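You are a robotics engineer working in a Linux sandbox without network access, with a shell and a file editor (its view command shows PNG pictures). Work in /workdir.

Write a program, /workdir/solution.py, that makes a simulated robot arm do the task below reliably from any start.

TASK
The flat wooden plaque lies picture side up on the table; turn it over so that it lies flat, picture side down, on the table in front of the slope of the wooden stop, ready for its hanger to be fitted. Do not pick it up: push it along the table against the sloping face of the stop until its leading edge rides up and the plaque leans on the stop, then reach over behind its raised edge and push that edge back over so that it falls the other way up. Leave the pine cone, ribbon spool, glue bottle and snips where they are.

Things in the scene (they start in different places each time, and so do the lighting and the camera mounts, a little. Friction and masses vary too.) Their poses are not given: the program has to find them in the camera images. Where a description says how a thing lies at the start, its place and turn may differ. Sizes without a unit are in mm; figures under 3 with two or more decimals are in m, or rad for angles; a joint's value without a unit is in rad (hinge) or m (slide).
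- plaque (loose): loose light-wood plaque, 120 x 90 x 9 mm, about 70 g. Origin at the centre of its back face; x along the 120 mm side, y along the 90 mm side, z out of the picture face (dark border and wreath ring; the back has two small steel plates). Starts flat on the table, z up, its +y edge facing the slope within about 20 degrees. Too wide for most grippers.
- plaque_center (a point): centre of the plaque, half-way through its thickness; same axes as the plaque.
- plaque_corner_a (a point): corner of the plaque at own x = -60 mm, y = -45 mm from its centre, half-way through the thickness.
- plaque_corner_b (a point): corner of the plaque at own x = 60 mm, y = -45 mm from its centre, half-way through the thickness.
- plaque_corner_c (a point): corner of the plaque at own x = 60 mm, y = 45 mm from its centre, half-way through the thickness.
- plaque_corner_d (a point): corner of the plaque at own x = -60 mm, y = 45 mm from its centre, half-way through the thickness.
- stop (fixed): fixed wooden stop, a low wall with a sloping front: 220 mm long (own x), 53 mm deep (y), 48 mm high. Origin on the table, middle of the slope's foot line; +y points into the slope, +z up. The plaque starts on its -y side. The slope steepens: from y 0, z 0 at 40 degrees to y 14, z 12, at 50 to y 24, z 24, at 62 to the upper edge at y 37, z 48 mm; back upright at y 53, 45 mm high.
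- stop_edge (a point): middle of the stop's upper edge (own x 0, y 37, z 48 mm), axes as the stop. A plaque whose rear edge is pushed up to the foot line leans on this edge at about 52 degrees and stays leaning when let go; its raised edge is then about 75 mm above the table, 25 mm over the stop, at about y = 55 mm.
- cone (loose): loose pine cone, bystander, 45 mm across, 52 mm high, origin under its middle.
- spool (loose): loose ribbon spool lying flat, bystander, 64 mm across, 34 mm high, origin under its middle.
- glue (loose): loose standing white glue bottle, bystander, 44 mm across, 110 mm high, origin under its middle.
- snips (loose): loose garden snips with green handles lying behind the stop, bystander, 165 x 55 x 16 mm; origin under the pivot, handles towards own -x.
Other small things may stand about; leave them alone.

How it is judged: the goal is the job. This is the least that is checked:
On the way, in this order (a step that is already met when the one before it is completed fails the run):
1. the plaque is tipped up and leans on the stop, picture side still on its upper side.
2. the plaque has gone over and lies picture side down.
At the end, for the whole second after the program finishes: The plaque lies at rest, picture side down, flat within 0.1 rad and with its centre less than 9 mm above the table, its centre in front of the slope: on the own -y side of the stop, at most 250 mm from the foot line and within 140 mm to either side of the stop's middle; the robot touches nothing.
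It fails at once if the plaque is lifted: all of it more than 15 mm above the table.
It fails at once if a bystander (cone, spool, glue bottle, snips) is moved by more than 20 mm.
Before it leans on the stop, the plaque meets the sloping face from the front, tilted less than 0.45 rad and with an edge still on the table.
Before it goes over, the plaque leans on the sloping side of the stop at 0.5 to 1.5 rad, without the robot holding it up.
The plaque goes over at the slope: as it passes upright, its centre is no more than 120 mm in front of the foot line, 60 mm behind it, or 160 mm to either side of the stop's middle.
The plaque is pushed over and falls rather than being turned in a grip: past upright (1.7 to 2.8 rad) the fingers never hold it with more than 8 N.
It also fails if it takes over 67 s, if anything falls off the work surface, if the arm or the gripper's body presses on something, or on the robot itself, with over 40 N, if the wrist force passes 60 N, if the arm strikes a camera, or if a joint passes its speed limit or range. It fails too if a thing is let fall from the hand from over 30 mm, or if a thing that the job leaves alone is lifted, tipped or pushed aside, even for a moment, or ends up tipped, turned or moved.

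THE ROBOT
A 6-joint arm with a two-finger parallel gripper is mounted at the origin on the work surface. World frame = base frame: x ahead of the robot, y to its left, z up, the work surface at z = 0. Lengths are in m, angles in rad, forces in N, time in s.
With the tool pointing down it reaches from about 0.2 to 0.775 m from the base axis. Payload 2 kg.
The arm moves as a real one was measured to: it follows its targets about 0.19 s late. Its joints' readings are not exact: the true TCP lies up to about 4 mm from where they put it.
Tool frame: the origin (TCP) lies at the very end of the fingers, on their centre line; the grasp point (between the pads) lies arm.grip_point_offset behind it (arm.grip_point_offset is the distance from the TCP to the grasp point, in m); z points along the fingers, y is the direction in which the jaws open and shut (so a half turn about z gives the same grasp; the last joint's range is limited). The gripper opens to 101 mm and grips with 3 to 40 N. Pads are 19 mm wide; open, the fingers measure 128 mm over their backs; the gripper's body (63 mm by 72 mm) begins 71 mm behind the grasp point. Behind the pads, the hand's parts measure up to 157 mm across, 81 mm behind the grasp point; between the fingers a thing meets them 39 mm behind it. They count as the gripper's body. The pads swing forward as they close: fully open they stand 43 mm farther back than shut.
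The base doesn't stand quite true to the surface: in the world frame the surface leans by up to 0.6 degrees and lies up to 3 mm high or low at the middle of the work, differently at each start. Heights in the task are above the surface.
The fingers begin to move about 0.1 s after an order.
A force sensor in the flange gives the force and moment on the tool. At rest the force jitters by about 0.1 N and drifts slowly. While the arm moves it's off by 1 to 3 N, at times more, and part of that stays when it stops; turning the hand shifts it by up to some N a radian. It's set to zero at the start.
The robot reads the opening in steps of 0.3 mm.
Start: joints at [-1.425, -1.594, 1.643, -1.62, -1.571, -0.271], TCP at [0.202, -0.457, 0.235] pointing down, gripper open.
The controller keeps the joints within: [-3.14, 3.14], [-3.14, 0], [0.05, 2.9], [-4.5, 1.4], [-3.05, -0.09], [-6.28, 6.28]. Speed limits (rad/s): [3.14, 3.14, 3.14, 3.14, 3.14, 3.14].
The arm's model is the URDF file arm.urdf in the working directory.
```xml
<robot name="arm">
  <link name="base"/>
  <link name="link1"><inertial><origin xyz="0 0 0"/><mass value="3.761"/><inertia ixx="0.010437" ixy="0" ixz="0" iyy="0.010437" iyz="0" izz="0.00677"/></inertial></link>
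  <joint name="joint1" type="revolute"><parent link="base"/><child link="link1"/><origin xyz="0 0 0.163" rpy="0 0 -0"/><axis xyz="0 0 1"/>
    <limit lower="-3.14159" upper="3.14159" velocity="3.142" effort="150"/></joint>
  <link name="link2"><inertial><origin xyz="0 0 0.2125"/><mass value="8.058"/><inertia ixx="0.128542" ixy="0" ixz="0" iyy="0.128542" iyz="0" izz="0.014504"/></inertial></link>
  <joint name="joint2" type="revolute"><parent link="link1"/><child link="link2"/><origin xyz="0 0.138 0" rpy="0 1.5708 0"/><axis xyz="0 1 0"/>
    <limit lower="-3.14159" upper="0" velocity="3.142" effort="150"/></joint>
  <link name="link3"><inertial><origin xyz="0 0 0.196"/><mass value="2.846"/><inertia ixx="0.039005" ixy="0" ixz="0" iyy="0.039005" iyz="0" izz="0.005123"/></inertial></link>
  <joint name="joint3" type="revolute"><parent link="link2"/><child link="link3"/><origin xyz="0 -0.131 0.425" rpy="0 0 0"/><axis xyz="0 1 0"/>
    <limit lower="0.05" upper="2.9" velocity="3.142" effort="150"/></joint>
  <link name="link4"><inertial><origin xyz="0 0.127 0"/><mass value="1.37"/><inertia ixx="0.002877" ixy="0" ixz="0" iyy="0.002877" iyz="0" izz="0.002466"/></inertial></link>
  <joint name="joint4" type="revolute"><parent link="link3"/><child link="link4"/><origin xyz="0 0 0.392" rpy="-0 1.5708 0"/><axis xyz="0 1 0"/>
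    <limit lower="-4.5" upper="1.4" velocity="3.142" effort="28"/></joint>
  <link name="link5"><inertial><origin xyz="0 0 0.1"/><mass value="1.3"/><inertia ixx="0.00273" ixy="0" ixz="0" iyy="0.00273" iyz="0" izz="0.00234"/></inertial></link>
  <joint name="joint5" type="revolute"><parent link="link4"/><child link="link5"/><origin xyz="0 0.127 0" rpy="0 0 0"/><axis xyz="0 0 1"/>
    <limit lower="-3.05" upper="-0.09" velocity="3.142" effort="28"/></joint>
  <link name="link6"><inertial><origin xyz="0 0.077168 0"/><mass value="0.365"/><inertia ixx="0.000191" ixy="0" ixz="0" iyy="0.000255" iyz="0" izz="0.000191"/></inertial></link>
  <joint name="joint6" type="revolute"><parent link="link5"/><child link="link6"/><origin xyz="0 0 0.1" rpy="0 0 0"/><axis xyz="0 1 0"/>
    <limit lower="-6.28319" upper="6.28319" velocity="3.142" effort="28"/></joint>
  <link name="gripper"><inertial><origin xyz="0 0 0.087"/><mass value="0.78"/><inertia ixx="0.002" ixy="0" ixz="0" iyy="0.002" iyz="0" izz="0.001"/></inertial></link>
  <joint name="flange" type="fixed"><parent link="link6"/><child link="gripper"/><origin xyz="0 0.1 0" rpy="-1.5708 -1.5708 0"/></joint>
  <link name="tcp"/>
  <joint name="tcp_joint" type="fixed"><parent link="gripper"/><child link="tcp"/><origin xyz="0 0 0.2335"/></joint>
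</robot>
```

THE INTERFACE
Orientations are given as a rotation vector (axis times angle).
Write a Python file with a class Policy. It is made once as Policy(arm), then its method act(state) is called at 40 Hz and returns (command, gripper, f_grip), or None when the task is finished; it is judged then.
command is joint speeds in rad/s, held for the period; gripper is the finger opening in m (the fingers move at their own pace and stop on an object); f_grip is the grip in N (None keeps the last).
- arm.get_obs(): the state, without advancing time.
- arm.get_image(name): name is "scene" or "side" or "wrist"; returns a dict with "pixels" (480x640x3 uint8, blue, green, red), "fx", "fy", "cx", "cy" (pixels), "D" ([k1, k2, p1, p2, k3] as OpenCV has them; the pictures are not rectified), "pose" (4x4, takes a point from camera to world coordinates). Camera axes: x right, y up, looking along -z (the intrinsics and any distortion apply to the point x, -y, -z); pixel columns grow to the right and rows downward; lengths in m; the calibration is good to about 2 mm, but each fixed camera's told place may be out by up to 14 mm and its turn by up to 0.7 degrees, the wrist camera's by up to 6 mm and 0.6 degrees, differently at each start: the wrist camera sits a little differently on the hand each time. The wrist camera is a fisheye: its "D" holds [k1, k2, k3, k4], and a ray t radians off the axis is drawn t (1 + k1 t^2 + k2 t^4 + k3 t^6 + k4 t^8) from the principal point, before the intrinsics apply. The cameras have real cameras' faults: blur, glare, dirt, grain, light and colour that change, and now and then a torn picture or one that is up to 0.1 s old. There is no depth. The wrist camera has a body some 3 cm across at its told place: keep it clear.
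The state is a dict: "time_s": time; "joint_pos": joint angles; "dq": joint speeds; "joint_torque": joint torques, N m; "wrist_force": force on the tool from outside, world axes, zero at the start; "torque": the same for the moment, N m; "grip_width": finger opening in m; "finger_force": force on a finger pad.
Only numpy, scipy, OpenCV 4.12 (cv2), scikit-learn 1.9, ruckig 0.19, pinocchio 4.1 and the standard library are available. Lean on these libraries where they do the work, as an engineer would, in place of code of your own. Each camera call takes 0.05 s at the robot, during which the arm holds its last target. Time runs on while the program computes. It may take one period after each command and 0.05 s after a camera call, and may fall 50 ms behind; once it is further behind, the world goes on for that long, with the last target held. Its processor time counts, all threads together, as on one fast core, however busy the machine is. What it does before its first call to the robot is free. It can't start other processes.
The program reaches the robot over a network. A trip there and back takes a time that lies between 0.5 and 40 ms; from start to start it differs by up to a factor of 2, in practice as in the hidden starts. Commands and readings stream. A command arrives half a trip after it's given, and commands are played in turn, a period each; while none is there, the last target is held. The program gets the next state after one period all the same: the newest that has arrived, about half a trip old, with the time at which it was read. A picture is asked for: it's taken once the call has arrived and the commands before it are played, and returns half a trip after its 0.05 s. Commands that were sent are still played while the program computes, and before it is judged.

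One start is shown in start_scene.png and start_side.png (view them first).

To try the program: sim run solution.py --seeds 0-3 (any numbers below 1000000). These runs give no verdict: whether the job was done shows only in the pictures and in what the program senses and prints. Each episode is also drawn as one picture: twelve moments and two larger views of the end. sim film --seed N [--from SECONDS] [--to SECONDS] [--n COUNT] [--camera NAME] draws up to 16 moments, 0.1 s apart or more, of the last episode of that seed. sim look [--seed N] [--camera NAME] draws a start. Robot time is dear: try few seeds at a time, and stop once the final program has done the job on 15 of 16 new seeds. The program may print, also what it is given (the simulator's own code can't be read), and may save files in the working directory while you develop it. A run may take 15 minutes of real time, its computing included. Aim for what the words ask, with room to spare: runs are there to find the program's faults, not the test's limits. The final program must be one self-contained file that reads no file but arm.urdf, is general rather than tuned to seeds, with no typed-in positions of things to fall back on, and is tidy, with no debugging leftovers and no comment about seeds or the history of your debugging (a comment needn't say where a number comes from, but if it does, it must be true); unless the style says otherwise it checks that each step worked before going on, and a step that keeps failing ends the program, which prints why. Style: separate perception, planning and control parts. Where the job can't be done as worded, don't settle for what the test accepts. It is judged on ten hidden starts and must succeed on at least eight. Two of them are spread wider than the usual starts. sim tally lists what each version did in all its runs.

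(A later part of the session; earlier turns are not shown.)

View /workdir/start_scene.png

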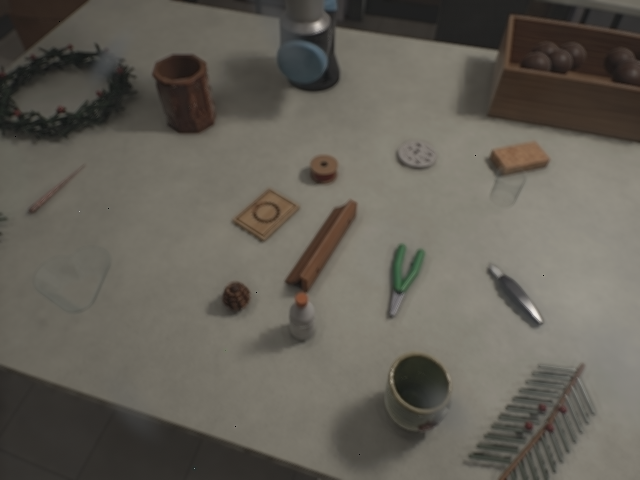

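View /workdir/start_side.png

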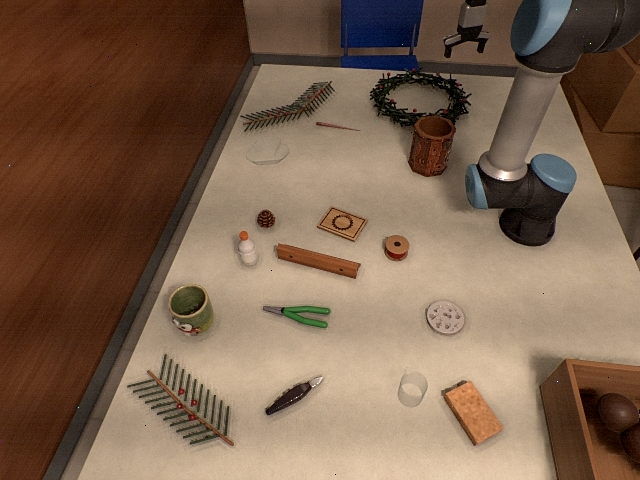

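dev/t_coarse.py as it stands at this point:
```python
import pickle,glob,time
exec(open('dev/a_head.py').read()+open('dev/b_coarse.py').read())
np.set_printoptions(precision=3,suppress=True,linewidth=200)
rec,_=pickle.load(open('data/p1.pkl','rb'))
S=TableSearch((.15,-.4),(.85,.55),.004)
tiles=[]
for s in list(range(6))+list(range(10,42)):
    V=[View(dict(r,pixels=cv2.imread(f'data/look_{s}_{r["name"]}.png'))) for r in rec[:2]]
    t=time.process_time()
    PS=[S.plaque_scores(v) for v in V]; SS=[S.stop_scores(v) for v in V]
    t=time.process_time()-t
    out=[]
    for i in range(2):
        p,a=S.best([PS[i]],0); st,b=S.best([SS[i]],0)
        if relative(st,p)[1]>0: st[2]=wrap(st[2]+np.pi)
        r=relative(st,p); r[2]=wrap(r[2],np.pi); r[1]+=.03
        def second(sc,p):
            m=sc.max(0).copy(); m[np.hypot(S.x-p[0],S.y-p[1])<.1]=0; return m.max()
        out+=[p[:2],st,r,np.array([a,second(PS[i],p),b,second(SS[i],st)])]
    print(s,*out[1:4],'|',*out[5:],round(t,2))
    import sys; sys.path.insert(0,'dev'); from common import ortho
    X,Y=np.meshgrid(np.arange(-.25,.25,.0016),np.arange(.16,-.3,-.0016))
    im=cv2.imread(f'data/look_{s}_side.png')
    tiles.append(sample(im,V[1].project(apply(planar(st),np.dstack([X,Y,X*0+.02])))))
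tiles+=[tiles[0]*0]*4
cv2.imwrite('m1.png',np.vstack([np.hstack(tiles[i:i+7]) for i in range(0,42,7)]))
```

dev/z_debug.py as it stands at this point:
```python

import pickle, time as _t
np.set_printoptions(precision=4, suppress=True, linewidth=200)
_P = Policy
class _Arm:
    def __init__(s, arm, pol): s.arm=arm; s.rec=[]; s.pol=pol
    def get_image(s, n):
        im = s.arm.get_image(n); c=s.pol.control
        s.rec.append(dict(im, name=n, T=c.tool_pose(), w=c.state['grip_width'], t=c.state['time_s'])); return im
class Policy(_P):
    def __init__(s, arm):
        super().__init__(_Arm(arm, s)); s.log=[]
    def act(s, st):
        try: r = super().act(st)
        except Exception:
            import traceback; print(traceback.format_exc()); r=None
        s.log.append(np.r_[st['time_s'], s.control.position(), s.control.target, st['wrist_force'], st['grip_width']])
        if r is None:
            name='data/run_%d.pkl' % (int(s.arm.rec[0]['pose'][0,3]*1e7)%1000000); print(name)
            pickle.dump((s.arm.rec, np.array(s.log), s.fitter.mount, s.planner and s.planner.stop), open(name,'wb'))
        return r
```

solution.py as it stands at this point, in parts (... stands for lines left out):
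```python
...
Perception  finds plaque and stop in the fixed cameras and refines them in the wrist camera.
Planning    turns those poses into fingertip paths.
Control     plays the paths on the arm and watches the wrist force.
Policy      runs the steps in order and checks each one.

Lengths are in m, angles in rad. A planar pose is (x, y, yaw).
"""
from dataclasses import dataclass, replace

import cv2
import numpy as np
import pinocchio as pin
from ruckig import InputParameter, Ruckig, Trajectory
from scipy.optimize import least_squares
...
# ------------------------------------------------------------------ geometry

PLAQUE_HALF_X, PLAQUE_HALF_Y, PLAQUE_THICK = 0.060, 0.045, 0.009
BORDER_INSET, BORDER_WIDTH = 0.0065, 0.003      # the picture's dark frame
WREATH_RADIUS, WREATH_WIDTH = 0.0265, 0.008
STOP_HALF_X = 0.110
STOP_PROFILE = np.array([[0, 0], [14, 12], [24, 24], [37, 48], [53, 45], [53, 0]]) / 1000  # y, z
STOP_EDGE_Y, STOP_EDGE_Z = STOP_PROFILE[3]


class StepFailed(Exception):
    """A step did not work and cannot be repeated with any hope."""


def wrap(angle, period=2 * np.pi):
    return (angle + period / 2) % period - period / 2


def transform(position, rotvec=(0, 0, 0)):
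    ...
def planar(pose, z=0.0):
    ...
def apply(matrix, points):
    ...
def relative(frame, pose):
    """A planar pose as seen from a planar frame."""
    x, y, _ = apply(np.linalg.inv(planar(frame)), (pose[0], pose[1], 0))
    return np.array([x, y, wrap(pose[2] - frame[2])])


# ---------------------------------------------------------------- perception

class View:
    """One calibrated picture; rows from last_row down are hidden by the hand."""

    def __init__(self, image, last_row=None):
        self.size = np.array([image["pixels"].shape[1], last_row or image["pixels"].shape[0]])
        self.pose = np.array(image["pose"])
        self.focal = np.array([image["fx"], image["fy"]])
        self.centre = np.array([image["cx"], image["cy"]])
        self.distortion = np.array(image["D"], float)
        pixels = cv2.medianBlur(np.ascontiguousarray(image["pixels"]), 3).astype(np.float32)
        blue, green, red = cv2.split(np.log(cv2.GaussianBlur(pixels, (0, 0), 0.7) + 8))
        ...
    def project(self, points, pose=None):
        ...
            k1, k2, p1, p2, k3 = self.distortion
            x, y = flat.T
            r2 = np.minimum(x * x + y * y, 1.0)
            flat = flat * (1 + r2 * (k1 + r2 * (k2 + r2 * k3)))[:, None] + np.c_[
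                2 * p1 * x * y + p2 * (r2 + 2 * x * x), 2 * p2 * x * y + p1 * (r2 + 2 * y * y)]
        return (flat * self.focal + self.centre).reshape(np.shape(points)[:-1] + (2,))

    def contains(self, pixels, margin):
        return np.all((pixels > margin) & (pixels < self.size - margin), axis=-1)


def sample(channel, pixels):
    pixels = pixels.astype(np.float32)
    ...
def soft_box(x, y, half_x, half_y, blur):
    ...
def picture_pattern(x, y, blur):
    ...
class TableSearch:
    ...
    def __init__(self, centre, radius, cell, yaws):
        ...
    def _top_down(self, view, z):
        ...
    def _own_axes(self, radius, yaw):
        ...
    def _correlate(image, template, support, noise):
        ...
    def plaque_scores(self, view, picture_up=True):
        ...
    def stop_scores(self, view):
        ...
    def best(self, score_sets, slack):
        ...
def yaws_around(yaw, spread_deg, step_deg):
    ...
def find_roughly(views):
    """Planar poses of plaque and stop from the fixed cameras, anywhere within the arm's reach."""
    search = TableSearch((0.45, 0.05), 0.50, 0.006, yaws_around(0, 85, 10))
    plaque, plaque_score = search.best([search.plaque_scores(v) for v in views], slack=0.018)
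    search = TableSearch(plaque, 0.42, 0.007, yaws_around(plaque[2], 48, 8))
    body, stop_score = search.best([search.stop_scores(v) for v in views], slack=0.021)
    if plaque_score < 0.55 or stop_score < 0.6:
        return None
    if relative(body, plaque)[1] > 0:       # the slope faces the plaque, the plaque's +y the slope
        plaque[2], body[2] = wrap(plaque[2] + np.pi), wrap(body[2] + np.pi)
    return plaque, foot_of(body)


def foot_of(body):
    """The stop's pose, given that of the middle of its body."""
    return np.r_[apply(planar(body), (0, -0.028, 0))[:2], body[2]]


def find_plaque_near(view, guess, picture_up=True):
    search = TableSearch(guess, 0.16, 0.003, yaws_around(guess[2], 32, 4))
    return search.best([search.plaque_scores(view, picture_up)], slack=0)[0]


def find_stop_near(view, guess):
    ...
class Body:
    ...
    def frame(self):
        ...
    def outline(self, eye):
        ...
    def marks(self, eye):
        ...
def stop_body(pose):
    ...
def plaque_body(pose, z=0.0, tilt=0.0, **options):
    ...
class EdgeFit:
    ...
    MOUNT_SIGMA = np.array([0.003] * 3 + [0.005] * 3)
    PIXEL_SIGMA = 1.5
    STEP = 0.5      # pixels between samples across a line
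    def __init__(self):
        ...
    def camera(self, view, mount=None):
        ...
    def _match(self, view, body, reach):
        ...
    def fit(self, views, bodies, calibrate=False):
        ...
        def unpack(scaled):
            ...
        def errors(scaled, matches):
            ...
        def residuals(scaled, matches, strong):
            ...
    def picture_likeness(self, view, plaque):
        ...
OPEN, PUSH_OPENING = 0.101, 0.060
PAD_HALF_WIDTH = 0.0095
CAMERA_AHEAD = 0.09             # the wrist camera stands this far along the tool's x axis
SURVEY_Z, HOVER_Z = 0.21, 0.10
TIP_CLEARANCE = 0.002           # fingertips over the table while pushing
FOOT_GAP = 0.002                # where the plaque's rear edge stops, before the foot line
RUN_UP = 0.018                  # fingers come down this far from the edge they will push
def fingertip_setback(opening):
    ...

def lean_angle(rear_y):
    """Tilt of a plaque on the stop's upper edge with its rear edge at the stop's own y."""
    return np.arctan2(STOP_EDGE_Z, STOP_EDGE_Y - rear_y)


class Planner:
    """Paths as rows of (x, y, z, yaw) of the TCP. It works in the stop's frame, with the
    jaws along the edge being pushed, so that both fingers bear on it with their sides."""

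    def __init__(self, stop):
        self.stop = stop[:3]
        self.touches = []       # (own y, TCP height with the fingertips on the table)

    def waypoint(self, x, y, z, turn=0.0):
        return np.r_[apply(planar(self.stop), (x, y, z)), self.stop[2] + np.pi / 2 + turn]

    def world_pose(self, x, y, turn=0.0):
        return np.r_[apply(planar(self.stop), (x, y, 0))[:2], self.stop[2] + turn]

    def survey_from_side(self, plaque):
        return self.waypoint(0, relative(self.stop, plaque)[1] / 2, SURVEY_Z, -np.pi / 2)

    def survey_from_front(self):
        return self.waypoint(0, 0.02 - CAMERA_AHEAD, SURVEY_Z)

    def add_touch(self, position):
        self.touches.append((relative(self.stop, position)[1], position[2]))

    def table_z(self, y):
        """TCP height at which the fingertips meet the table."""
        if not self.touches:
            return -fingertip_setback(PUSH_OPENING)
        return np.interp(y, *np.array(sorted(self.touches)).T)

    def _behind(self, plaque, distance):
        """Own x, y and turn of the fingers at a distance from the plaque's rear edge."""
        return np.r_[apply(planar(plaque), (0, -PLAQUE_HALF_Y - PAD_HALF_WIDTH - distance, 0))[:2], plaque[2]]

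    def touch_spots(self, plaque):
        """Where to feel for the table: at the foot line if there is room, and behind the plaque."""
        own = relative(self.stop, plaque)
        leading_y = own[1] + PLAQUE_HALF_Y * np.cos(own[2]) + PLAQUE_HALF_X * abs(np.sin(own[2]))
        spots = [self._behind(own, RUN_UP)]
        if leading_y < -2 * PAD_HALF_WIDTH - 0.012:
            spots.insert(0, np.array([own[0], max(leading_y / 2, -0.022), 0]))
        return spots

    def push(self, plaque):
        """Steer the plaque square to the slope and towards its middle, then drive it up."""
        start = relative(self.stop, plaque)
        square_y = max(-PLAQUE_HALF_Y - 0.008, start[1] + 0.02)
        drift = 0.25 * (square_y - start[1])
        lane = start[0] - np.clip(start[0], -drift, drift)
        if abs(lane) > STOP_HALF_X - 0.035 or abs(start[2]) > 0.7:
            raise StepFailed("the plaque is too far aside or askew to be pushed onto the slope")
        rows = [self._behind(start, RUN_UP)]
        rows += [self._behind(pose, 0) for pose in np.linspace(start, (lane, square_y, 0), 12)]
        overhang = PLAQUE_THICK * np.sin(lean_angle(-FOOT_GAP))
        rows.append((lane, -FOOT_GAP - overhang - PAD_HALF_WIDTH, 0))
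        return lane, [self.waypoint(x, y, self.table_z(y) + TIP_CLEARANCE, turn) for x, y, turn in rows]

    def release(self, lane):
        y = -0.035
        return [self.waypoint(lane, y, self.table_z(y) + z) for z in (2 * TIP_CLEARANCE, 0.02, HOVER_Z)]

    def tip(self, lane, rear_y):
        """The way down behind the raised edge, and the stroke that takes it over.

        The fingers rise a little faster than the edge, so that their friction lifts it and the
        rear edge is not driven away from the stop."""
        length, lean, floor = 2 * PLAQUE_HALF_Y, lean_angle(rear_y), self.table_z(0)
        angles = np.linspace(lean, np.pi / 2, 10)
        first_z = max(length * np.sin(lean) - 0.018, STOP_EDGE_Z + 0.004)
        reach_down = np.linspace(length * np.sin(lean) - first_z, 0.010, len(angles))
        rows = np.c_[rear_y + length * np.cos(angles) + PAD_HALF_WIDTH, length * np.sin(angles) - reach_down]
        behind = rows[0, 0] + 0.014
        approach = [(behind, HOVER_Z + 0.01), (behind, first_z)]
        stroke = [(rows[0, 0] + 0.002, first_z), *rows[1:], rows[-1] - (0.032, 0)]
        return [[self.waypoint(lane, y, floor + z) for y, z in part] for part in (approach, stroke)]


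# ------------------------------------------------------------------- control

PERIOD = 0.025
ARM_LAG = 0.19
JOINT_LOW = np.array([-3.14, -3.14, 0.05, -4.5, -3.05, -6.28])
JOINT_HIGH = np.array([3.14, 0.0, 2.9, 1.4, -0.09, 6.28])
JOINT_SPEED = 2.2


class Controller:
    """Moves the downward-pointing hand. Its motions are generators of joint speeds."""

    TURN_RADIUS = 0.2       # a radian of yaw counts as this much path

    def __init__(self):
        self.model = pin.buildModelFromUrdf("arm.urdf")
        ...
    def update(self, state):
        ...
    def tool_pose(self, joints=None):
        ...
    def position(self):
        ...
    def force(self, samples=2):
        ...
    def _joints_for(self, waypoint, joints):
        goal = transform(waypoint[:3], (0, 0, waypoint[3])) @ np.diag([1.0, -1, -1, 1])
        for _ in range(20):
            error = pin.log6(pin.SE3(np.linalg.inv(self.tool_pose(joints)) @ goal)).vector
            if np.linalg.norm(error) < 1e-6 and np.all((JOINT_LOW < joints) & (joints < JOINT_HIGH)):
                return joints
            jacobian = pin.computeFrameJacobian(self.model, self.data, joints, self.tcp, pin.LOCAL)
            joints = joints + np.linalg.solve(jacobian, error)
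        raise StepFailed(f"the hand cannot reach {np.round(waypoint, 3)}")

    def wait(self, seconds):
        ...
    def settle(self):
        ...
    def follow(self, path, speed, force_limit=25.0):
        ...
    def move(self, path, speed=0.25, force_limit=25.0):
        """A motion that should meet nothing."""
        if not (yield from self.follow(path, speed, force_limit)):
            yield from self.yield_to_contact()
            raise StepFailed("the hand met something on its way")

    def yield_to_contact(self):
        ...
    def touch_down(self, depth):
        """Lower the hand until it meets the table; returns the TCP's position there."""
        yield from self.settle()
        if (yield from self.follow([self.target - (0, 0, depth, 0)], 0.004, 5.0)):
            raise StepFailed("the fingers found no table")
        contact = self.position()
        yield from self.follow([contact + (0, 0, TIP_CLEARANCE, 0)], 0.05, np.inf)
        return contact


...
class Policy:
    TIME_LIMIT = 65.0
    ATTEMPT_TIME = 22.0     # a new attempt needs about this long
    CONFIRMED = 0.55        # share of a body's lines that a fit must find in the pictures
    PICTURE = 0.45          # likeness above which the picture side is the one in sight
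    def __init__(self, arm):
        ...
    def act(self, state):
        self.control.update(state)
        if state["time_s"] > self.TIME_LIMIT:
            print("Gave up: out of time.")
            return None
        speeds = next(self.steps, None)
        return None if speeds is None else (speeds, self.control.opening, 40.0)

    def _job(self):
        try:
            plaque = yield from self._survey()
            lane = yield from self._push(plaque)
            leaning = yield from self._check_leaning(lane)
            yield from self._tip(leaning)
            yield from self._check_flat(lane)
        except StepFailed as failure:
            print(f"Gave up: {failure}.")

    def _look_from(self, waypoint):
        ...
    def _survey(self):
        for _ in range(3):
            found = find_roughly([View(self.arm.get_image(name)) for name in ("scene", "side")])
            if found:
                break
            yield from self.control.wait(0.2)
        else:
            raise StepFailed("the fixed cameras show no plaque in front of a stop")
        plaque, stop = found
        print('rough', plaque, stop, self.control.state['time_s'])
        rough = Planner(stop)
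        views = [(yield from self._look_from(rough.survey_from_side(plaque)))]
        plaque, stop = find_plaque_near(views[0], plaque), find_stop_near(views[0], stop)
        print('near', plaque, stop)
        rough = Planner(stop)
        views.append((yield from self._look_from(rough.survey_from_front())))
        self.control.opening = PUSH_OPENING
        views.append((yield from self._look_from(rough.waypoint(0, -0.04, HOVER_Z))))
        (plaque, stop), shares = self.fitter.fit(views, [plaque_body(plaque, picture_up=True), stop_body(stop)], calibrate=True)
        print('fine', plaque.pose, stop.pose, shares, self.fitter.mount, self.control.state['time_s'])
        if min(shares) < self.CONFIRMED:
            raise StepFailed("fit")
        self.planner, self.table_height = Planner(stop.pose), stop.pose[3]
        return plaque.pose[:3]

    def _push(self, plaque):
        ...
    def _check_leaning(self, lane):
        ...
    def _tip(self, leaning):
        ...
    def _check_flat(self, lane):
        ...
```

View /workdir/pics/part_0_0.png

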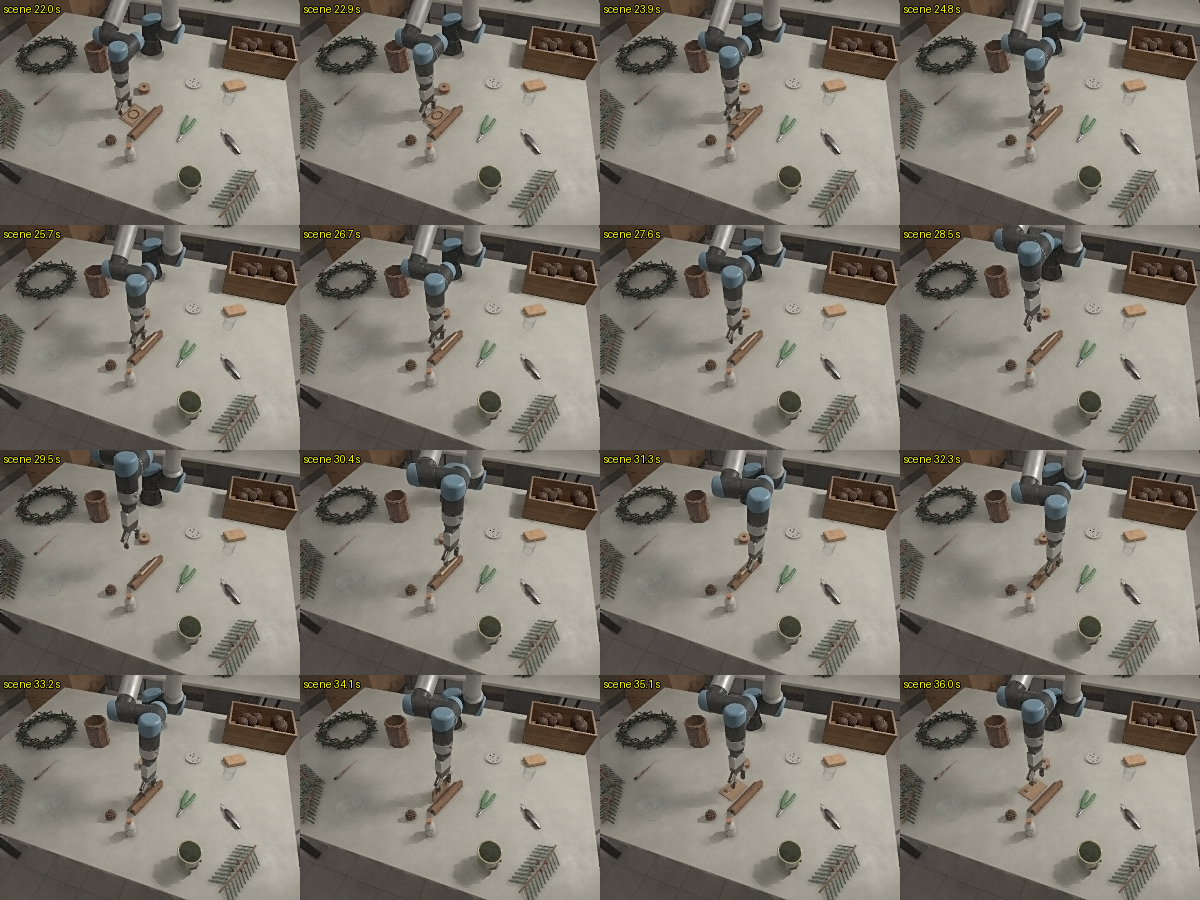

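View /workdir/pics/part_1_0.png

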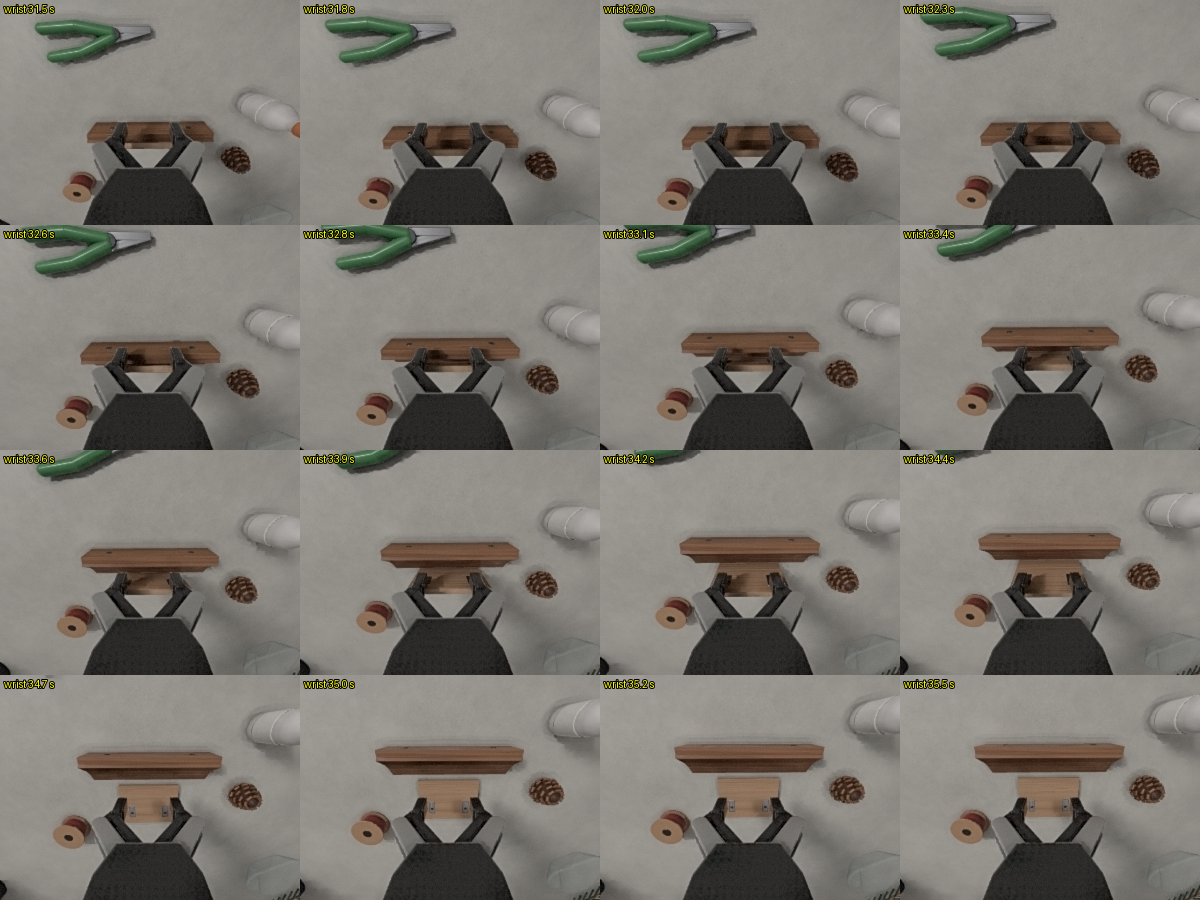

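```bash
cd /workdir; python - <<'E'
s=open('dev/c_fine.py').read()
s=s.replace("TableSearch((0.45, 0.05), 0.50, 0.006","TableSearch((REACH / 2, 0), 0.55, 0.006").replace("anywhere within the arm's reach","searching the table ahead of the arm")
s=s.replace("plaque_score < 0.55 or stop_score < 0.6","plaque_score < 0.5 or stop_score < 0.55")
s+='''class Lie(Enum):
    PICTURE_UP = "lies picture side up"
    LEANING = "leans on the stop"
    PICTURE_DOWN = "lies picture side down"


class WristObserver:
    """Measures the stop once, and from then on tells how and where the plaque lies."""

    CONFIRMED = 0.55            # share of a body's lines that a fit must find in the pictures
    PICTURE, BLANK = 0.5, 0.3   # likeness to the picture: above it is in sight, below it is not

    def __init__(self):
        self.fitter = EdgeFit()
        self.stop = None

    def survey(self, views, plaque, stop):
        """The plaque's pose from views with different turns of the hand, or None."""
        self.fitter = EdgeFit()
        bodies = [plaque_body(plaque, picture_up=True), stop_body(stop)]
        (plaque, self.stop), shares = self.fitter.fit(views, bodies, calibrate=True)
        print('DBG fine', relative(self.stop.pose, plaque.pose), plaque.pose[3:], self.stop.pose, shares, self.fitter.mount)
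        return plaque.pose[:3] if min(shares) > self.CONFIRMED else None

    def _try(self, view, pose, picture_up, tilt=0.0, tilt_sigma=0.05):
        guess = plaque_body(pose, self.stop.pose[3], tilt, picture_up=picture_up, tilt_sigma=tilt_sigma)
        (plaque,), (share,) = self.fitter.fit([view], [guess])
        likeness = self.fitter.picture_likeness(view, plaque)
        print('DBG try', picture_up, relative(self.stop.pose, plaque.pose) - (0, .045 * (tilt > 0), 0), plaque.pose[3:], round(share, 2), round(likeness, 2))
        right_side = likeness > self.PICTURE if picture_up else likeness < self.BLANK
        return plaque.pose if share > self.CONFIRMED and right_side else None

    def _on_slope(self, view, lane):
        for rear_y in (-0.003, -0.015, -0.027):
            guess = absolute(self.stop.pose, (lane, rear_y + PLAQUE_HALF_Y, 0))
            pose = self._try(view, guess, True, lean_angle(rear_y), 0.2)
            if pose is not None:
                return Lie.LEANING if pose[4] > lean_angle(-0.015) else Lie.PICTURE_UP, pose
        return None

    def _on_table(self, view, lane, picture_up):
        guess = find_plaque_near(view, absolute(self.stop.pose, (lane, -0.10, 0)), picture_up)
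        pose = self._try(view, guess, picture_up)
        return None if pose is None else (Lie.PICTURE_UP if picture_up else Lie.PICTURE_DOWN, pose)

    def sight(self, view, lane, expected):
        """How the plaque lies and its pose as a Body has it, or None. The expected lie is tried first."""
        tests = {Lie.LEANING: lambda: self._on_slope(view, lane),
                 Lie.PICTURE_UP: lambda: self._on_table(view, lane, True),
                 Lie.PICTURE_DOWN: lambda: self._on_table(view, lane, False)}
        for lie in sorted(tests, key=lambda lie: lie is not expected):
            if found := tests[lie]():
                return found
        return None


'''
s=s.replace("search = TableSearch(guess, 0.16, 0.003,","search = TableSearch(guess, 0.18, 0.003,")
s=s.replace("return np.r_[apply(planar(body), (0, -0.028, 0))[:2], body[2]]","return absolute(body, (0, -0.028, 0))")
open('dev/c_fine.py','w').write(s)

s=open('dev/a_head.py').read()
s=s.replace("replace\n\n","replace\nfrom enum import Enum\n\n",1)
s=s.replace("STOP_PROFILE[3]\n","STOP_PROFILE[3]\nREACH = 0.775\n")
s+='''def absolute(frame, pose):
    """The inverse of relative."""
    return np.r_[apply(planar(frame), (pose[0], pose[1], 0))[:2], frame[2] + pose[2]]


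def lean_angle(rear_y):
    """Tilt of a plaque on the stop's upper edge with its rear edge at the stop's own y."""
    return np.arctan2(STOP_EDGE_Z, STOP_EDGE_Y - rear_y)


'''
s=s.replace('"""A step did not work and cannot be repeated with any hope."""','"""A step did not work, and the program ends."""')
open('dev/a_head.py','w').write(s)
E
cat > dev/d_rest.py <<'E'
# ------------------------------------------------------------------ planning

OPEN, PUSH_OPENING = 0.101, 0.060
PAD_HALF_WIDTH = 0.0095
CAMERA_AHEAD = 0.09             # the wrist camera stands this far along the tool's x axis
SURVEY_Z, HOVER_Z = 0.21, 0.11
TIP_CLEARANCE = 0.002           # fingertips over the table while pushing
FOOT_GAP = 0.003                # where the plaque's rear edge stops, before the foot line
RUN_UP = 0.018                  # fingers come down this far from the edge they will push


def fingertip_setback(opening):
    """How far the fingertips stand behind the TCP: they swing on a link."""
    link, shut = 0.055, 0.058       # its length, and the sine of its angle when shut
    return link * (np.sqrt(1 - shut ** 2) - np.sqrt(1 - (shut + opening / 2 / link) ** 2))


class Planner:
    """Paths as rows of (x, y, z, yaw) of the TCP. It works in the stop's frame, with the
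    jaws along the edge being pushed, so that both fingers bear on it with their sides."""

    def __init__(self, stop):
        self.stop = stop[:3]
        self.touches = []       # (own y, TCP height with the fingertips on the table)

    def waypoint(self, x, y, z, turn=0.0):
        return np.r_[apply(planar(self.stop), (x, y, z)), self.stop[2] + np.pi / 2 + turn]

    def table_z(self, y):
        """TCP height at which the fingertips meet the table."""
        if not self.touches:
            return -fingertip_setback(PUSH_OPENING)
        return np.interp(y, *np.array(sorted(self.touches)).T)

    def over_table(self, x, y, height, turn=0.0):
        return self.waypoint(x, y, self.table_z(y) + height, turn)

    def add_touch(self, position):
        self.touches.append((relative(self.stop, position)[1], position[2]))

    def side_viewpoint(self, plaque):
        return self.waypoint(0, relative(self.stop, plaque)[1] / 2, SURVEY_Z, -np.pi / 2)

    def front_viewpoint(self, lane, camera_y, z):
        return self.waypoint(lane, camera_y - CAMERA_AHEAD, z)

    def check_viewpoints(self, lane):
        return [self.front_viewpoint(lane, y, z) for y, z in ((0.025, 0.17), (-0.015, SURVEY_Z), (-0.06, SURVEY_Z))]

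    @staticmethod
    def _behind(own, distance):
        """Own x, y and turn of the fingers at a distance from the plaque's rear edge."""
        return absolute(own, (0, -PLAQUE_HALF_Y - PAD_HALF_WIDTH - distance, 0))

    def touch_spots(self, plaque):
        """Where to feel for the table: near the foot line if there is room, then behind the plaque."""
        own = relative(self.stop, plaque)
        leading_y = own[1] + PLAQUE_HALF_Y * np.cos(own[2]) + PLAQUE_HALF_X * abs(np.sin(own[2]))
        spots = [self._behind(own, RUN_UP)]
        if leading_y < -2 * PAD_HALF_WIDTH - 0.012:
            spots.insert(0, np.array([own[0], max(leading_y / 2, -0.022), 0]))
        return spots

    def push(self, plaque):
        """The lane (own x) that the plaque ends in, and three stretches: steer it square to the
        slope and towards its middle, drive it up, and ease its rear edge to the foot line."""
        start = relative(self.stop, plaque)
        end_y = -FOOT_GAP - PLAQUE_THICK * np.sin(lean_angle(-FOOT_GAP)) - PAD_HALF_WIDTH
        square_y = min(max(-PLAQUE_HALF_Y - 0.008, start[1] + 0.02), PLAQUE_HALF_Y - 0.02)
        drift = 0.25 * abs(square_y - start[1])
        lane = start[0] - np.clip(start[0], -drift, drift)
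        if abs(lane) > STOP_HALF_X - 0.03 or abs(start[2]) > 0.7:
            raise StepFailed("the plaque is too far aside or askew to be pushed onto the slope")
        steer = [self._behind(pose, 0) for pose in np.linspace(start, (lane, square_y, 0), 12)]
        stretches = steer, [(lane, end_y - 0.008, 0)], [(lane, end_y, 0)]
        return lane, [[self.over_table(x, y, TIP_CLEARANCE, turn) for x, y, turn in rows] for rows in stretches]

    @staticmethod
    def withdraw(position):
        """Back away from a pushed edge, then rise."""
        back = position + (-0.012 * np.cos(position[3]), -0.012 * np.sin(position[3]), 0.002, 0)
        return back, np.r_[back[:2], HOVER_Z, back[3]]

    def tip(self, plaque):
        """Waypoints above and behind the raised edge, and the stroke that takes it over.

        The fingers rise a little faster than the edge, so that their friction lifts it and the
        rear edge is not driven away from the stop."""
        lane, centre_y, _ = relative(self.stop, plaque)
        rear_y, length = centre_y - PLAQUE_HALF_Y, 2 * PLAQUE_HALF_Y
        angles = np.linspace(lean_angle(rear_y), np.pi / 2, 10)
        edge_y, edge_z = rear_y + length * np.cos(angles), length * np.sin(angles)
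        first_z = max(edge_z[0] - 0.018, STOP_EDGE_Z + 0.004)
        arc = np.c_[edge_y + PAD_HALF_WIDTH, edge_z - np.linspace(edge_z[0] - first_z, 0.010, len(angles))]
        behind = arc[0, 0] + RUN_UP
        rows = [(behind, HOVER_Z), (behind, first_z), arc[0] + (0.002, 0), *arc[1:], arc[-1] - (0.032, 0)]
        above, down, *stroke = [self.over_table(lane, y, z) for y, z in rows]
        return above, down, stroke

    def check_result(self, plaque):
        x, y, turn = relative(self.stop, plaque)
        nearest_y = y + PLAQUE_HALF_Y * abs(np.cos(turn)) + PLAQUE_HALF_X * abs(np.sin(turn))
        if nearest_y > 0.005 or y < -0.25 or abs(x) > 0.14:
            raise StepFailed("the plaque went over but does not lie flat in front of the slope")
        return -y


# ------------------------------------------------------------------- control

PERIOD = 0.025
JOINT_LOW = np.array([-3.14, -3.14, 0.05, -4.5, -3.05, -6.28])
JOINT_HIGH = np.array([3.14, 0.0, 2.9, 1.4, -0.09, 6.28])
JOINT_SPEED = 2.2
GRIP_FORCE = 40.0       # keeps the fingers at their opening; they never close on anything


class Controller:
    """Moves the downward-pointing hand. Its motions are generators of joint speeds."""

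    TURN_RADIUS = 0.2       # a radian of yaw counts as this much path

    def __init__(self):
        self.model = pin.buildModelFromUrdf("arm.urdf")
        self.data = self.model.createData()
        self.tcp = self.model.getFrameId("tcp")
        self.opening = OPEN
        self.state = self.joint_target = self.target = None
        self.forces = []

    def update(self, state):
        self.state = state
        self.forces = self.forces[-19:] + [np.array(state["wrist_force"])]
        if self.joint_target is None:
            self.joint_target = np.array(state["joint_pos"], float)
            self.target = self.position()

    def tool_pose(self, joints=None):
        joints = np.array(self.state["joint_pos"]) if joints is None else joints
        pin.framesForwardKinematics(self.model, self.data, joints)
        return self.data.oMf[self.tcp].homogeneous.copy()

    def position(self):
        pose = self.tool_pose()
        return np.r_[pose[:3, 3], np.arctan2(pose[1, 0], pose[0, 0])]

    def force_jump(self):
        """Change of the wrist force over the last half second, which leaves out the sensor's drift."""
        return np.linalg.norm(np.mean(self.forces[-2:], axis=0) - np.mean(self.forces[:6], axis=0))

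    def _joints_for(self, waypoint, joints):
        goal = transform(waypoint[:3], (0, 0, waypoint[3])) @ np.diag([1.0, -1, -1, 1])
        for _ in range(20):
            error = pin.log6(pin.SE3(np.linalg.inv(self.tool_pose(joints)) @ goal)).vector
            if np.linalg.norm(error) < 1e-6 and np.all((JOINT_LOW < joints) & (joints < JOINT_HIGH)):
                return joints
            jacobian = pin.computeFrameJacobian(self.model, self.data, joints, self.tcp, pin.LOCAL)
            joints = joints + np.linalg.solve(jacobian, error)
        raise StepFailed(f"the hand cannot reach {np.round(waypoint, 3)}")

    def wait(self, seconds):
        for _ in range(round(seconds / PERIOD)):
            yield np.zeros(6)

    def settle(self):
        """Wait for the arm, which lags, to reach its target."""
        for _ in range(40):
            yield np.zeros(6)
            if abs(self.joint_target - self.state["joint_pos"]).max() < 4e-4:
                break
        yield from self.wait(0.1)

    def follow(self, path, speed, force_limit=np.inf):
        """Run along the waypoints. On a contact, back off to where it began and return False."""
        rows = np.vstack([self.target, path])
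        rows[:, 3] = np.unwrap(rows[:, 3])
        lengths = np.r_[0, np.linalg.norm(np.diff(rows, axis=0) * (1, 1, 1, self.TURN_RADIUS), axis=1).cumsum()]
        request, profile = InputParameter(1), Trajectory(1)
        request.current_position, request.target_position = [0.0], [lengths[-1]]
        request.max_velocity, request.max_acceleration, request.max_jerk = [speed], [0.7], [4.0]
        Ruckig(1).calculate(request, profile)
        for t in np.arange(PERIOD, profile.duration + PERIOD, PERIOD):
            if self.force_jump() > force_limit:
                print('DBG contact', self.state['time_s'], speed, self.position())
                yield from self._step_to(self.position())
                return False
            distance = profile.at_time(min(t, profile.duration))[0][0]
            yield from self._step_to(np.array([np.interp(distance, lengths, column) for column in rows.T]))
        return True

    def _step_to(self, waypoint):
        self.target = waypoint
        change = self._joints_for(waypoint, self.joint_target) - self.joint_target
        periods = int(abs(change).max() / (JOINT_SPEED * PERIOD)) + 1
        self.joint_target = self.joint_target + change
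        for _ in range(periods):
            yield change / (periods * PERIOD)

    def move(self, path, speed=0.25):
        """A motion that should meet nothing."""
        if not (yield from self.follow(path, speed, 20.0)):
            raise StepFailed("the hand met something on its way")

    def rise_to(self, z):
        if self.target[2] < z:
            yield from self.follow([np.r_[self.target[:2], z, self.target[3]]], 0.25)

    def touch_down(self, depth):
        """Lower the hand until it meets the table; returns the TCP's position there."""
        yield from self.settle()
        if (yield from self.follow([self.target - (0, 0, depth, 0)], 0.004, 4.5)):
            raise StepFailed("the fingers found no table")
        contact = self.target
        yield from self.follow([contact + (0, 0, TIP_CLEARANCE, 0)], 0.05)
        yield from self.wait(0.4)
        return contact


# -------------------------------------------------------------------- policy

class Policy:
    TIME_LIMIT = 66.0
    TRIES = 3

    def __init__(self, arm):
        self.arm = arm
        self.control = Controller()
        self.observer = WristObserver()
        self.planner = None
        self.steps = self._job()

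    def act(self, state):
        self.control.update(state)
        if state["time_s"] > self.TIME_LIMIT:
            print("Gave up: out of time.")
            return None
        speeds = next(self.steps, None)
        return None if speeds is None else (speeds, self.control.opening, GRIP_FORCE)

    def _job(self):
        try:
            lie, plaque = Lie.PICTURE_UP, (yield from self._survey())
            tries = Counter()
            while lie is not Lie.PICTURE_DOWN:
                if tries[lie] == self.TRIES:
                    raise StepFailed(f"after {self.TRIES} tries the plaque still {lie.value}")
                tries[lie] += 1
                step = self._tip if lie is Lie.LEANING else self._push
                lie, plaque = yield from step(plaque)
                print(f"{self.control.state['time_s']:.1f} s: the plaque {lie.value}.")
            distance = self.planner.check_result(plaque)
            print(f"Done: its centre is {1000 * distance:.0f} mm in front of the foot line.")
        except StepFailed as failure:
            print(f"Gave up: {failure}.")

    def _look_from(self, waypoint):
        control = self.control
        yield from control.move([waypoint], 0.4)
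        yield from control.settle()
        view = View(self.arm.get_image("wrist"))
        view.hide_below(apply(control.tool_pose(), (
            PAD_HALF_WIDTH + 0.006, 0, -fingertip_setback(control.state["grip_width"]))))
        return view

    def _survey(self):
        """Find stop and plaque; returns the plaque's pose."""
        for _ in range(self.TRIES):
            if found := find_roughly([View(self.arm.get_image(name)) for name in ("scene", "side")]):
                break
            yield from self.control.wait(0.2)
        else:
            raise StepFailed("the fixed cameras show no plaque in front of a stop")
        for _ in range(self.TRIES):
            plaque, stop = found
            self.control.opening = OPEN
            yield from self.control.rise_to(SURVEY_Z)
            side = yield from self._look_from(Planner(stop).side_viewpoint(plaque))
            plaque, stop = find_plaque_near(side, plaque), find_stop_near(side, stop)
            print('DBG rough', *found, plaque, stop)
            front = yield from self._look_from(Planner(stop).front_viewpoint(0, 0.02, SURVEY_Z))
            self.control.opening = PUSH_OPENING
            close = yield from self._look_from(Planner(stop).front_viewpoint(0, 0.04, HOVER_Z))
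            plaque = self.observer.survey([side, front, close], plaque, stop)
            if plaque is not None:
                self.planner = Planner(self.observer.stop.pose)
                return plaque
        raise StepFailed("the wrist camera does not confirm plaque and stop")

    def _inspect(self, lane, expected):
        for viewpoint in self.planner.check_viewpoints(lane):
            view = yield from self._look_from(viewpoint)
            if found := self.observer.sight(view, lane, expected):
                return found
        raise StepFailed("the plaque is no longer to be seen at the stop")

    def _feel_table(self, plaque):
        """Measure the table's height along the push; ends with the fingers behind the plaque."""
        control, planner = self.control, self.planner
        planner.touches.clear()
        for x, y, turn in planner.touch_spots(plaque):
            margin = 0.006 if planner.touches else 0.012
            above = planner.over_table(x, y, 0.035, turn)
            yield from control.rise_to(above[2])
            yield from control.move([above])
            yield from control.move([planner.over_table(x, y, margin, turn)], 0.06)
            planner.add_touch((yield from control.touch_down(2 * margin)))
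        print('DBG touch', np.ravel(planner.touches))

    def _push(self, plaque):
        control = self.control
        lane, _ = self.planner.push(plaque)     # refuses a hopeless push before the hand goes down
        yield from self._feel_table(plaque)
        _, stretches = self.planner.push(plaque)
        for path, speed, force_limit in zip(stretches, (0.05, 0.03, 0.008), (10.0, 10.0, 4.0)):
            if not (yield from control.follow(path, speed, force_limit)):
                break
        yield from control.settle()
        back, up = self.planner.withdraw(control.target)
        yield from control.follow([back], 0.02)
        yield from control.move([up])
        return (yield from self._inspect(lane, Lie.LEANING))

    def _tip(self, plaque):
        control = self.control
        above, down, stroke = self.planner.tip(plaque)
        yield from control.move([above])
        if (yield from control.follow([down], 0.06, 8.0)):
            yield from control.follow(stroke, 0.035, 8.0)
        yield from control.wait(0.5)
        yield from control.rise_to(HOVER_Z)
        return (yield from self._inspect(relative(self.planner.stop, plaque)[0], Lie.PICTURE_DOWN))
E
python - <<'E'
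s=open('dev/b_coarse.py').read()
s=s.replace('''    """One calibrated picture; rows from last_row down are hidden by the hand."""

    def __init__(self, image, last_row=None):
        self.size = np.array([image["pixels"].shape[1], last_row or image["pixels"].shape[0]])
''','''    """One calibrated picture."""

    def __init__(self, image):
        self.size = np.array(image["pixels"].shape[1::-1])
''')
s=s.replace('''    def contains(''','''    def hide_below(self, point):
        """Disregard the rows below a world point, where the hand is in the way."""
        self.size[1] = self.project(point)[1]

    def contains(''')
open('dev/b_coarse.py','w').write(s)
E
sed -i 's/^from dataclasses/from collections import Counter\nfrom dataclasses/' dev/a_head.py
sed -i 's/s.fitter.mount/s.observer.fitter.mount/' dev/z_debug.py
cat > dev/build.sh <<'E'
cd /workdir; cat dev/a_head.py dev/b_coarse.py dev/c_fine.py dev/d_rest.py > dev/full.py; grep -v "print('DBG" dev/full.py > solution.py; cat dev/full.py dev/z_debug.py > dev/dbg.py
E
sh dev/build.sh; sim run dev/dbg.py --seeds 4,12,18,25,35 || sim run dev/dbg.py --seeds 1-4
```

```text
seed 4: ran (39.67 s, 1.35 s of it while the program computed)
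  peaks (forces smoothed over 0.04 s; joint_speed as a share of its limit): {'wrist_N': 10.52, 'joint_speed': 0.6}
  printed:
    DBG rough [ 0.5305  0.089  -0.4363] [ 0.5783  0.2477 -0.2967] [ 0.5365  0.089  -0.4363] [ 0.5701  0.2369 -0.2967]
    DBG fine [ 0.0055 -0.1536 -0.1936] [-0.0025  0.0004] [ 0.5733  0.238  -0.276  -0.0032  0.0005] [1. 1.] [-0.0014  0.0011  0.004  -0.0031 -0.0045 -0.0021]
    DBG contact 13.3833 0.004 [ 0.5726  0.2153 -0.0103  1.2948]
    DBG contact 18.8833 0.004 [ 0.5039  0.024  -0.0095  1.1012]
    DBG touch [-0.022  -0.0103 -0.2248 -0.0095]
    DBG try True [-0.0038 -0.0009  0.0001] [-0.0039  0.9024] 1.0 0.81
    29.7 s: the plaque leans on the stop.
    DBG try False [-0.0039 -0.0553 -0.0001] [-0.0044  0.0279] 1.0 -0.09
    38.2 s: the plaque lies picture side down.
    Done: its centre is 55 mm in front of the foot line.
    data/run_762383.pkl
seed 12: ran (40.42 s, 1.21 s of it while the program computed)
  peaks (forces smoothed over 0.04 s; joint_speed as a share of its limit): {'wrist_N': 11.62, 'joint_speed': 0.6}
  printed:
    DBG rough [ 0.5185  0.119  -0.4363] [ 0.5663  0.2882 -0.2967] [ 0.5125  0.119  -0.4363] [ 0.5515  0.2811 -0.2443]
    DBG fine [-0.0078 -0.1625 -0.2305] [-0.0001  0.0009] [ 0.5542  0.2734 -0.216   0.0002 -0.001 ] [1. 1.] [-0.0004  0.001   0.0003 -0.005  -0.0042 -0.0025]
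    DBG contact 13.875 0.004 [ 0.5419  0.2536 -0.0127  1.3548]
    DBG contact 19.425 0.004 [ 0.4805  0.051  -0.012   1.1243]
    DBG touch [-0.022  -0.0127 -0.2331 -0.012 ]
    DBG try True [-0.0022 -0.0004 -0.0002] [-0.0008  0.9069] 1.0 0.9
    30.5 s: the plaque leans on the stop.
    DBG try False [-0.0022 -0.055  -0.0004] [ 0.0007 -0.0032] 1.0 -0.01
    38.9 s: the plaque lies picture side down.
    Done: its centre is 55 mm in front of the foot line.
    data/run_557555.pkl
seed 18: ran (40.02 s, 1.4 s of it while the program computed)
  peaks (forces smoothed over 0.04 s; joint_speed as a share of its limit): {'wrist_N': 10.38, 'joint_speed': 0.62}
  printed:
    DBG rough [ 0.5335  0.005  -0.2618] [ 0.5753  0.1495 -0.2618] [ 0.5215 -0.016  -0.2618] [ 0.54    0.1264 -0.2618]
    DBG fine [ 0.0237 -0.1427  0.0465] [0.0001 0.001 ] [ 0.5419  0.1278 -0.2845  0.0014  0.0025] [1.     0.9892] [-0.0018  0.006   0.0017 -0.006  -0.0007  0.0001]
    DBG contact 13.6417 0.004 [ 0.5585  0.1    -0.0116  1.2863]
    DBG contact 19.4417 0.004 [ 0.5075 -0.0863 -0.0122  1.3328]
    DBG touch [-0.022  -0.0116 -0.2151 -0.0122]
    DBG try True [-0.0002 -0.0009  0.0001] [0.0007 0.9074] 1.0 0.82
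    30.0 s: the plaque leans on the stop.
    DBG try False [-0.0002 -0.0553 -0.0043] [0.0005 0.0098] 1.0 -0.09
    38.5 s: the plaque lies picture side down.
    Done: its centre is 55 mm in front of the foot line.
    data/run_626003.pkl
seed 25: ran (39.89 s, 1.44 s of it while the program computed)
  peaks (forces smoothed over 0.04 s; joint_speed as a share of its limit): {'wrist_N': 10.22, 'joint_speed': 0.6}
  printed:
    DBG rough [ 0.4915 -0.199   0.0873] [ 0.532  -0.017  -0.0524] [ 0.4975 -0.196   0.0873] [ 0.5331 -0.0368 -0.1047]
    DBG fine [-0.0249 -0.1647  0.1731] [-0.0006  0.0006] [ 0.536  -0.0406 -0.0769 -0.0002  0.0008] [1. 1.] [ 0.0021  0.0047  0.0026 -0.0075 -0.0082 -0.0025]
    DBG contact 13.1917 0.004 [ 0.5096 -0.0607 -0.0115  1.4939]
    DBG contact 18.8417 0.004 [ 0.5056 -0.2751 -0.011   1.667 ]
    DBG touch [-0.022  -0.0115 -0.2361 -0.011 ]
    DBG try True [-0.0035 -0.001   0.0009] [-0.0014  0.9052] 1.0 0.92
    29.9 s: the plaque leans on the stop.
    DBG try False [-0.0044 -0.0533  0.0058] [0.0041 0.0145] 1.0 -0.14
    38.4 s: the plaque lies picture side down.
    Done: its centre is 53 mm in front of the foot line.
    data/run_666126.pkl
seed 35: ran (41.28 s, 1.24 s of it while the program computed)
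  peaks (forces smoothed over 0.04 s; joint_speed as a share of its limit): {'wrist_N': 9.34, 'joint_speed': 0.6}
  printed:
    DBG rough [ 0.6175 -0.091   0.6109] [0.5846 0.089  0.3316] [ 0.6205 -0.088   0.5411] [0.5817 0.0786 0.3316]
    DBG fine [-0.0205 -0.1767  0.2442] [-0.0046  0.0007] [ 0.5854  0.0843  0.329  -0.0034  0.0055] [1. 1.] [-0.0013  0.0053  0.0073 -0.0049 -0.0039 -0.0023]
    DBG contact 13.8667 0.004 [ 0.5732  0.0568 -0.0133  1.8998]
    DBG contact 19.9417 0.004 [ 0.6625 -0.1505 -0.0144  2.144 ]
    DBG touch [-0.022  -0.0133 -0.2471 -0.0144]
    DBG try True [-0.0038 -0.0009  0.0015] [-0.0034  0.9105] 1.0 0.88
    31.2 s: the plaque leans on the stop.
    DBG try False [-0.0037 -0.0551  0.001 ] [-0.0048  0.0322] 1.0 -0.06
    39.8 s: the plaque lies picture side down.
    Done: its centre is 55 mm in front of the foot line.
    data/run_756193.pkl
seed 4 drawn, picture: /workdir/pics/film_7_4.png
seed 12 drawn, picture: /workdir/pics/film_7_12.png
seed 18 drawn, picture: /workdir/pics/film_7_18.png
seed 25 drawn, picture: /workdir/pics/film_7_25.png
seed 35 drawn, picture: /workdir/pics/film_7_35.png
5 run
```

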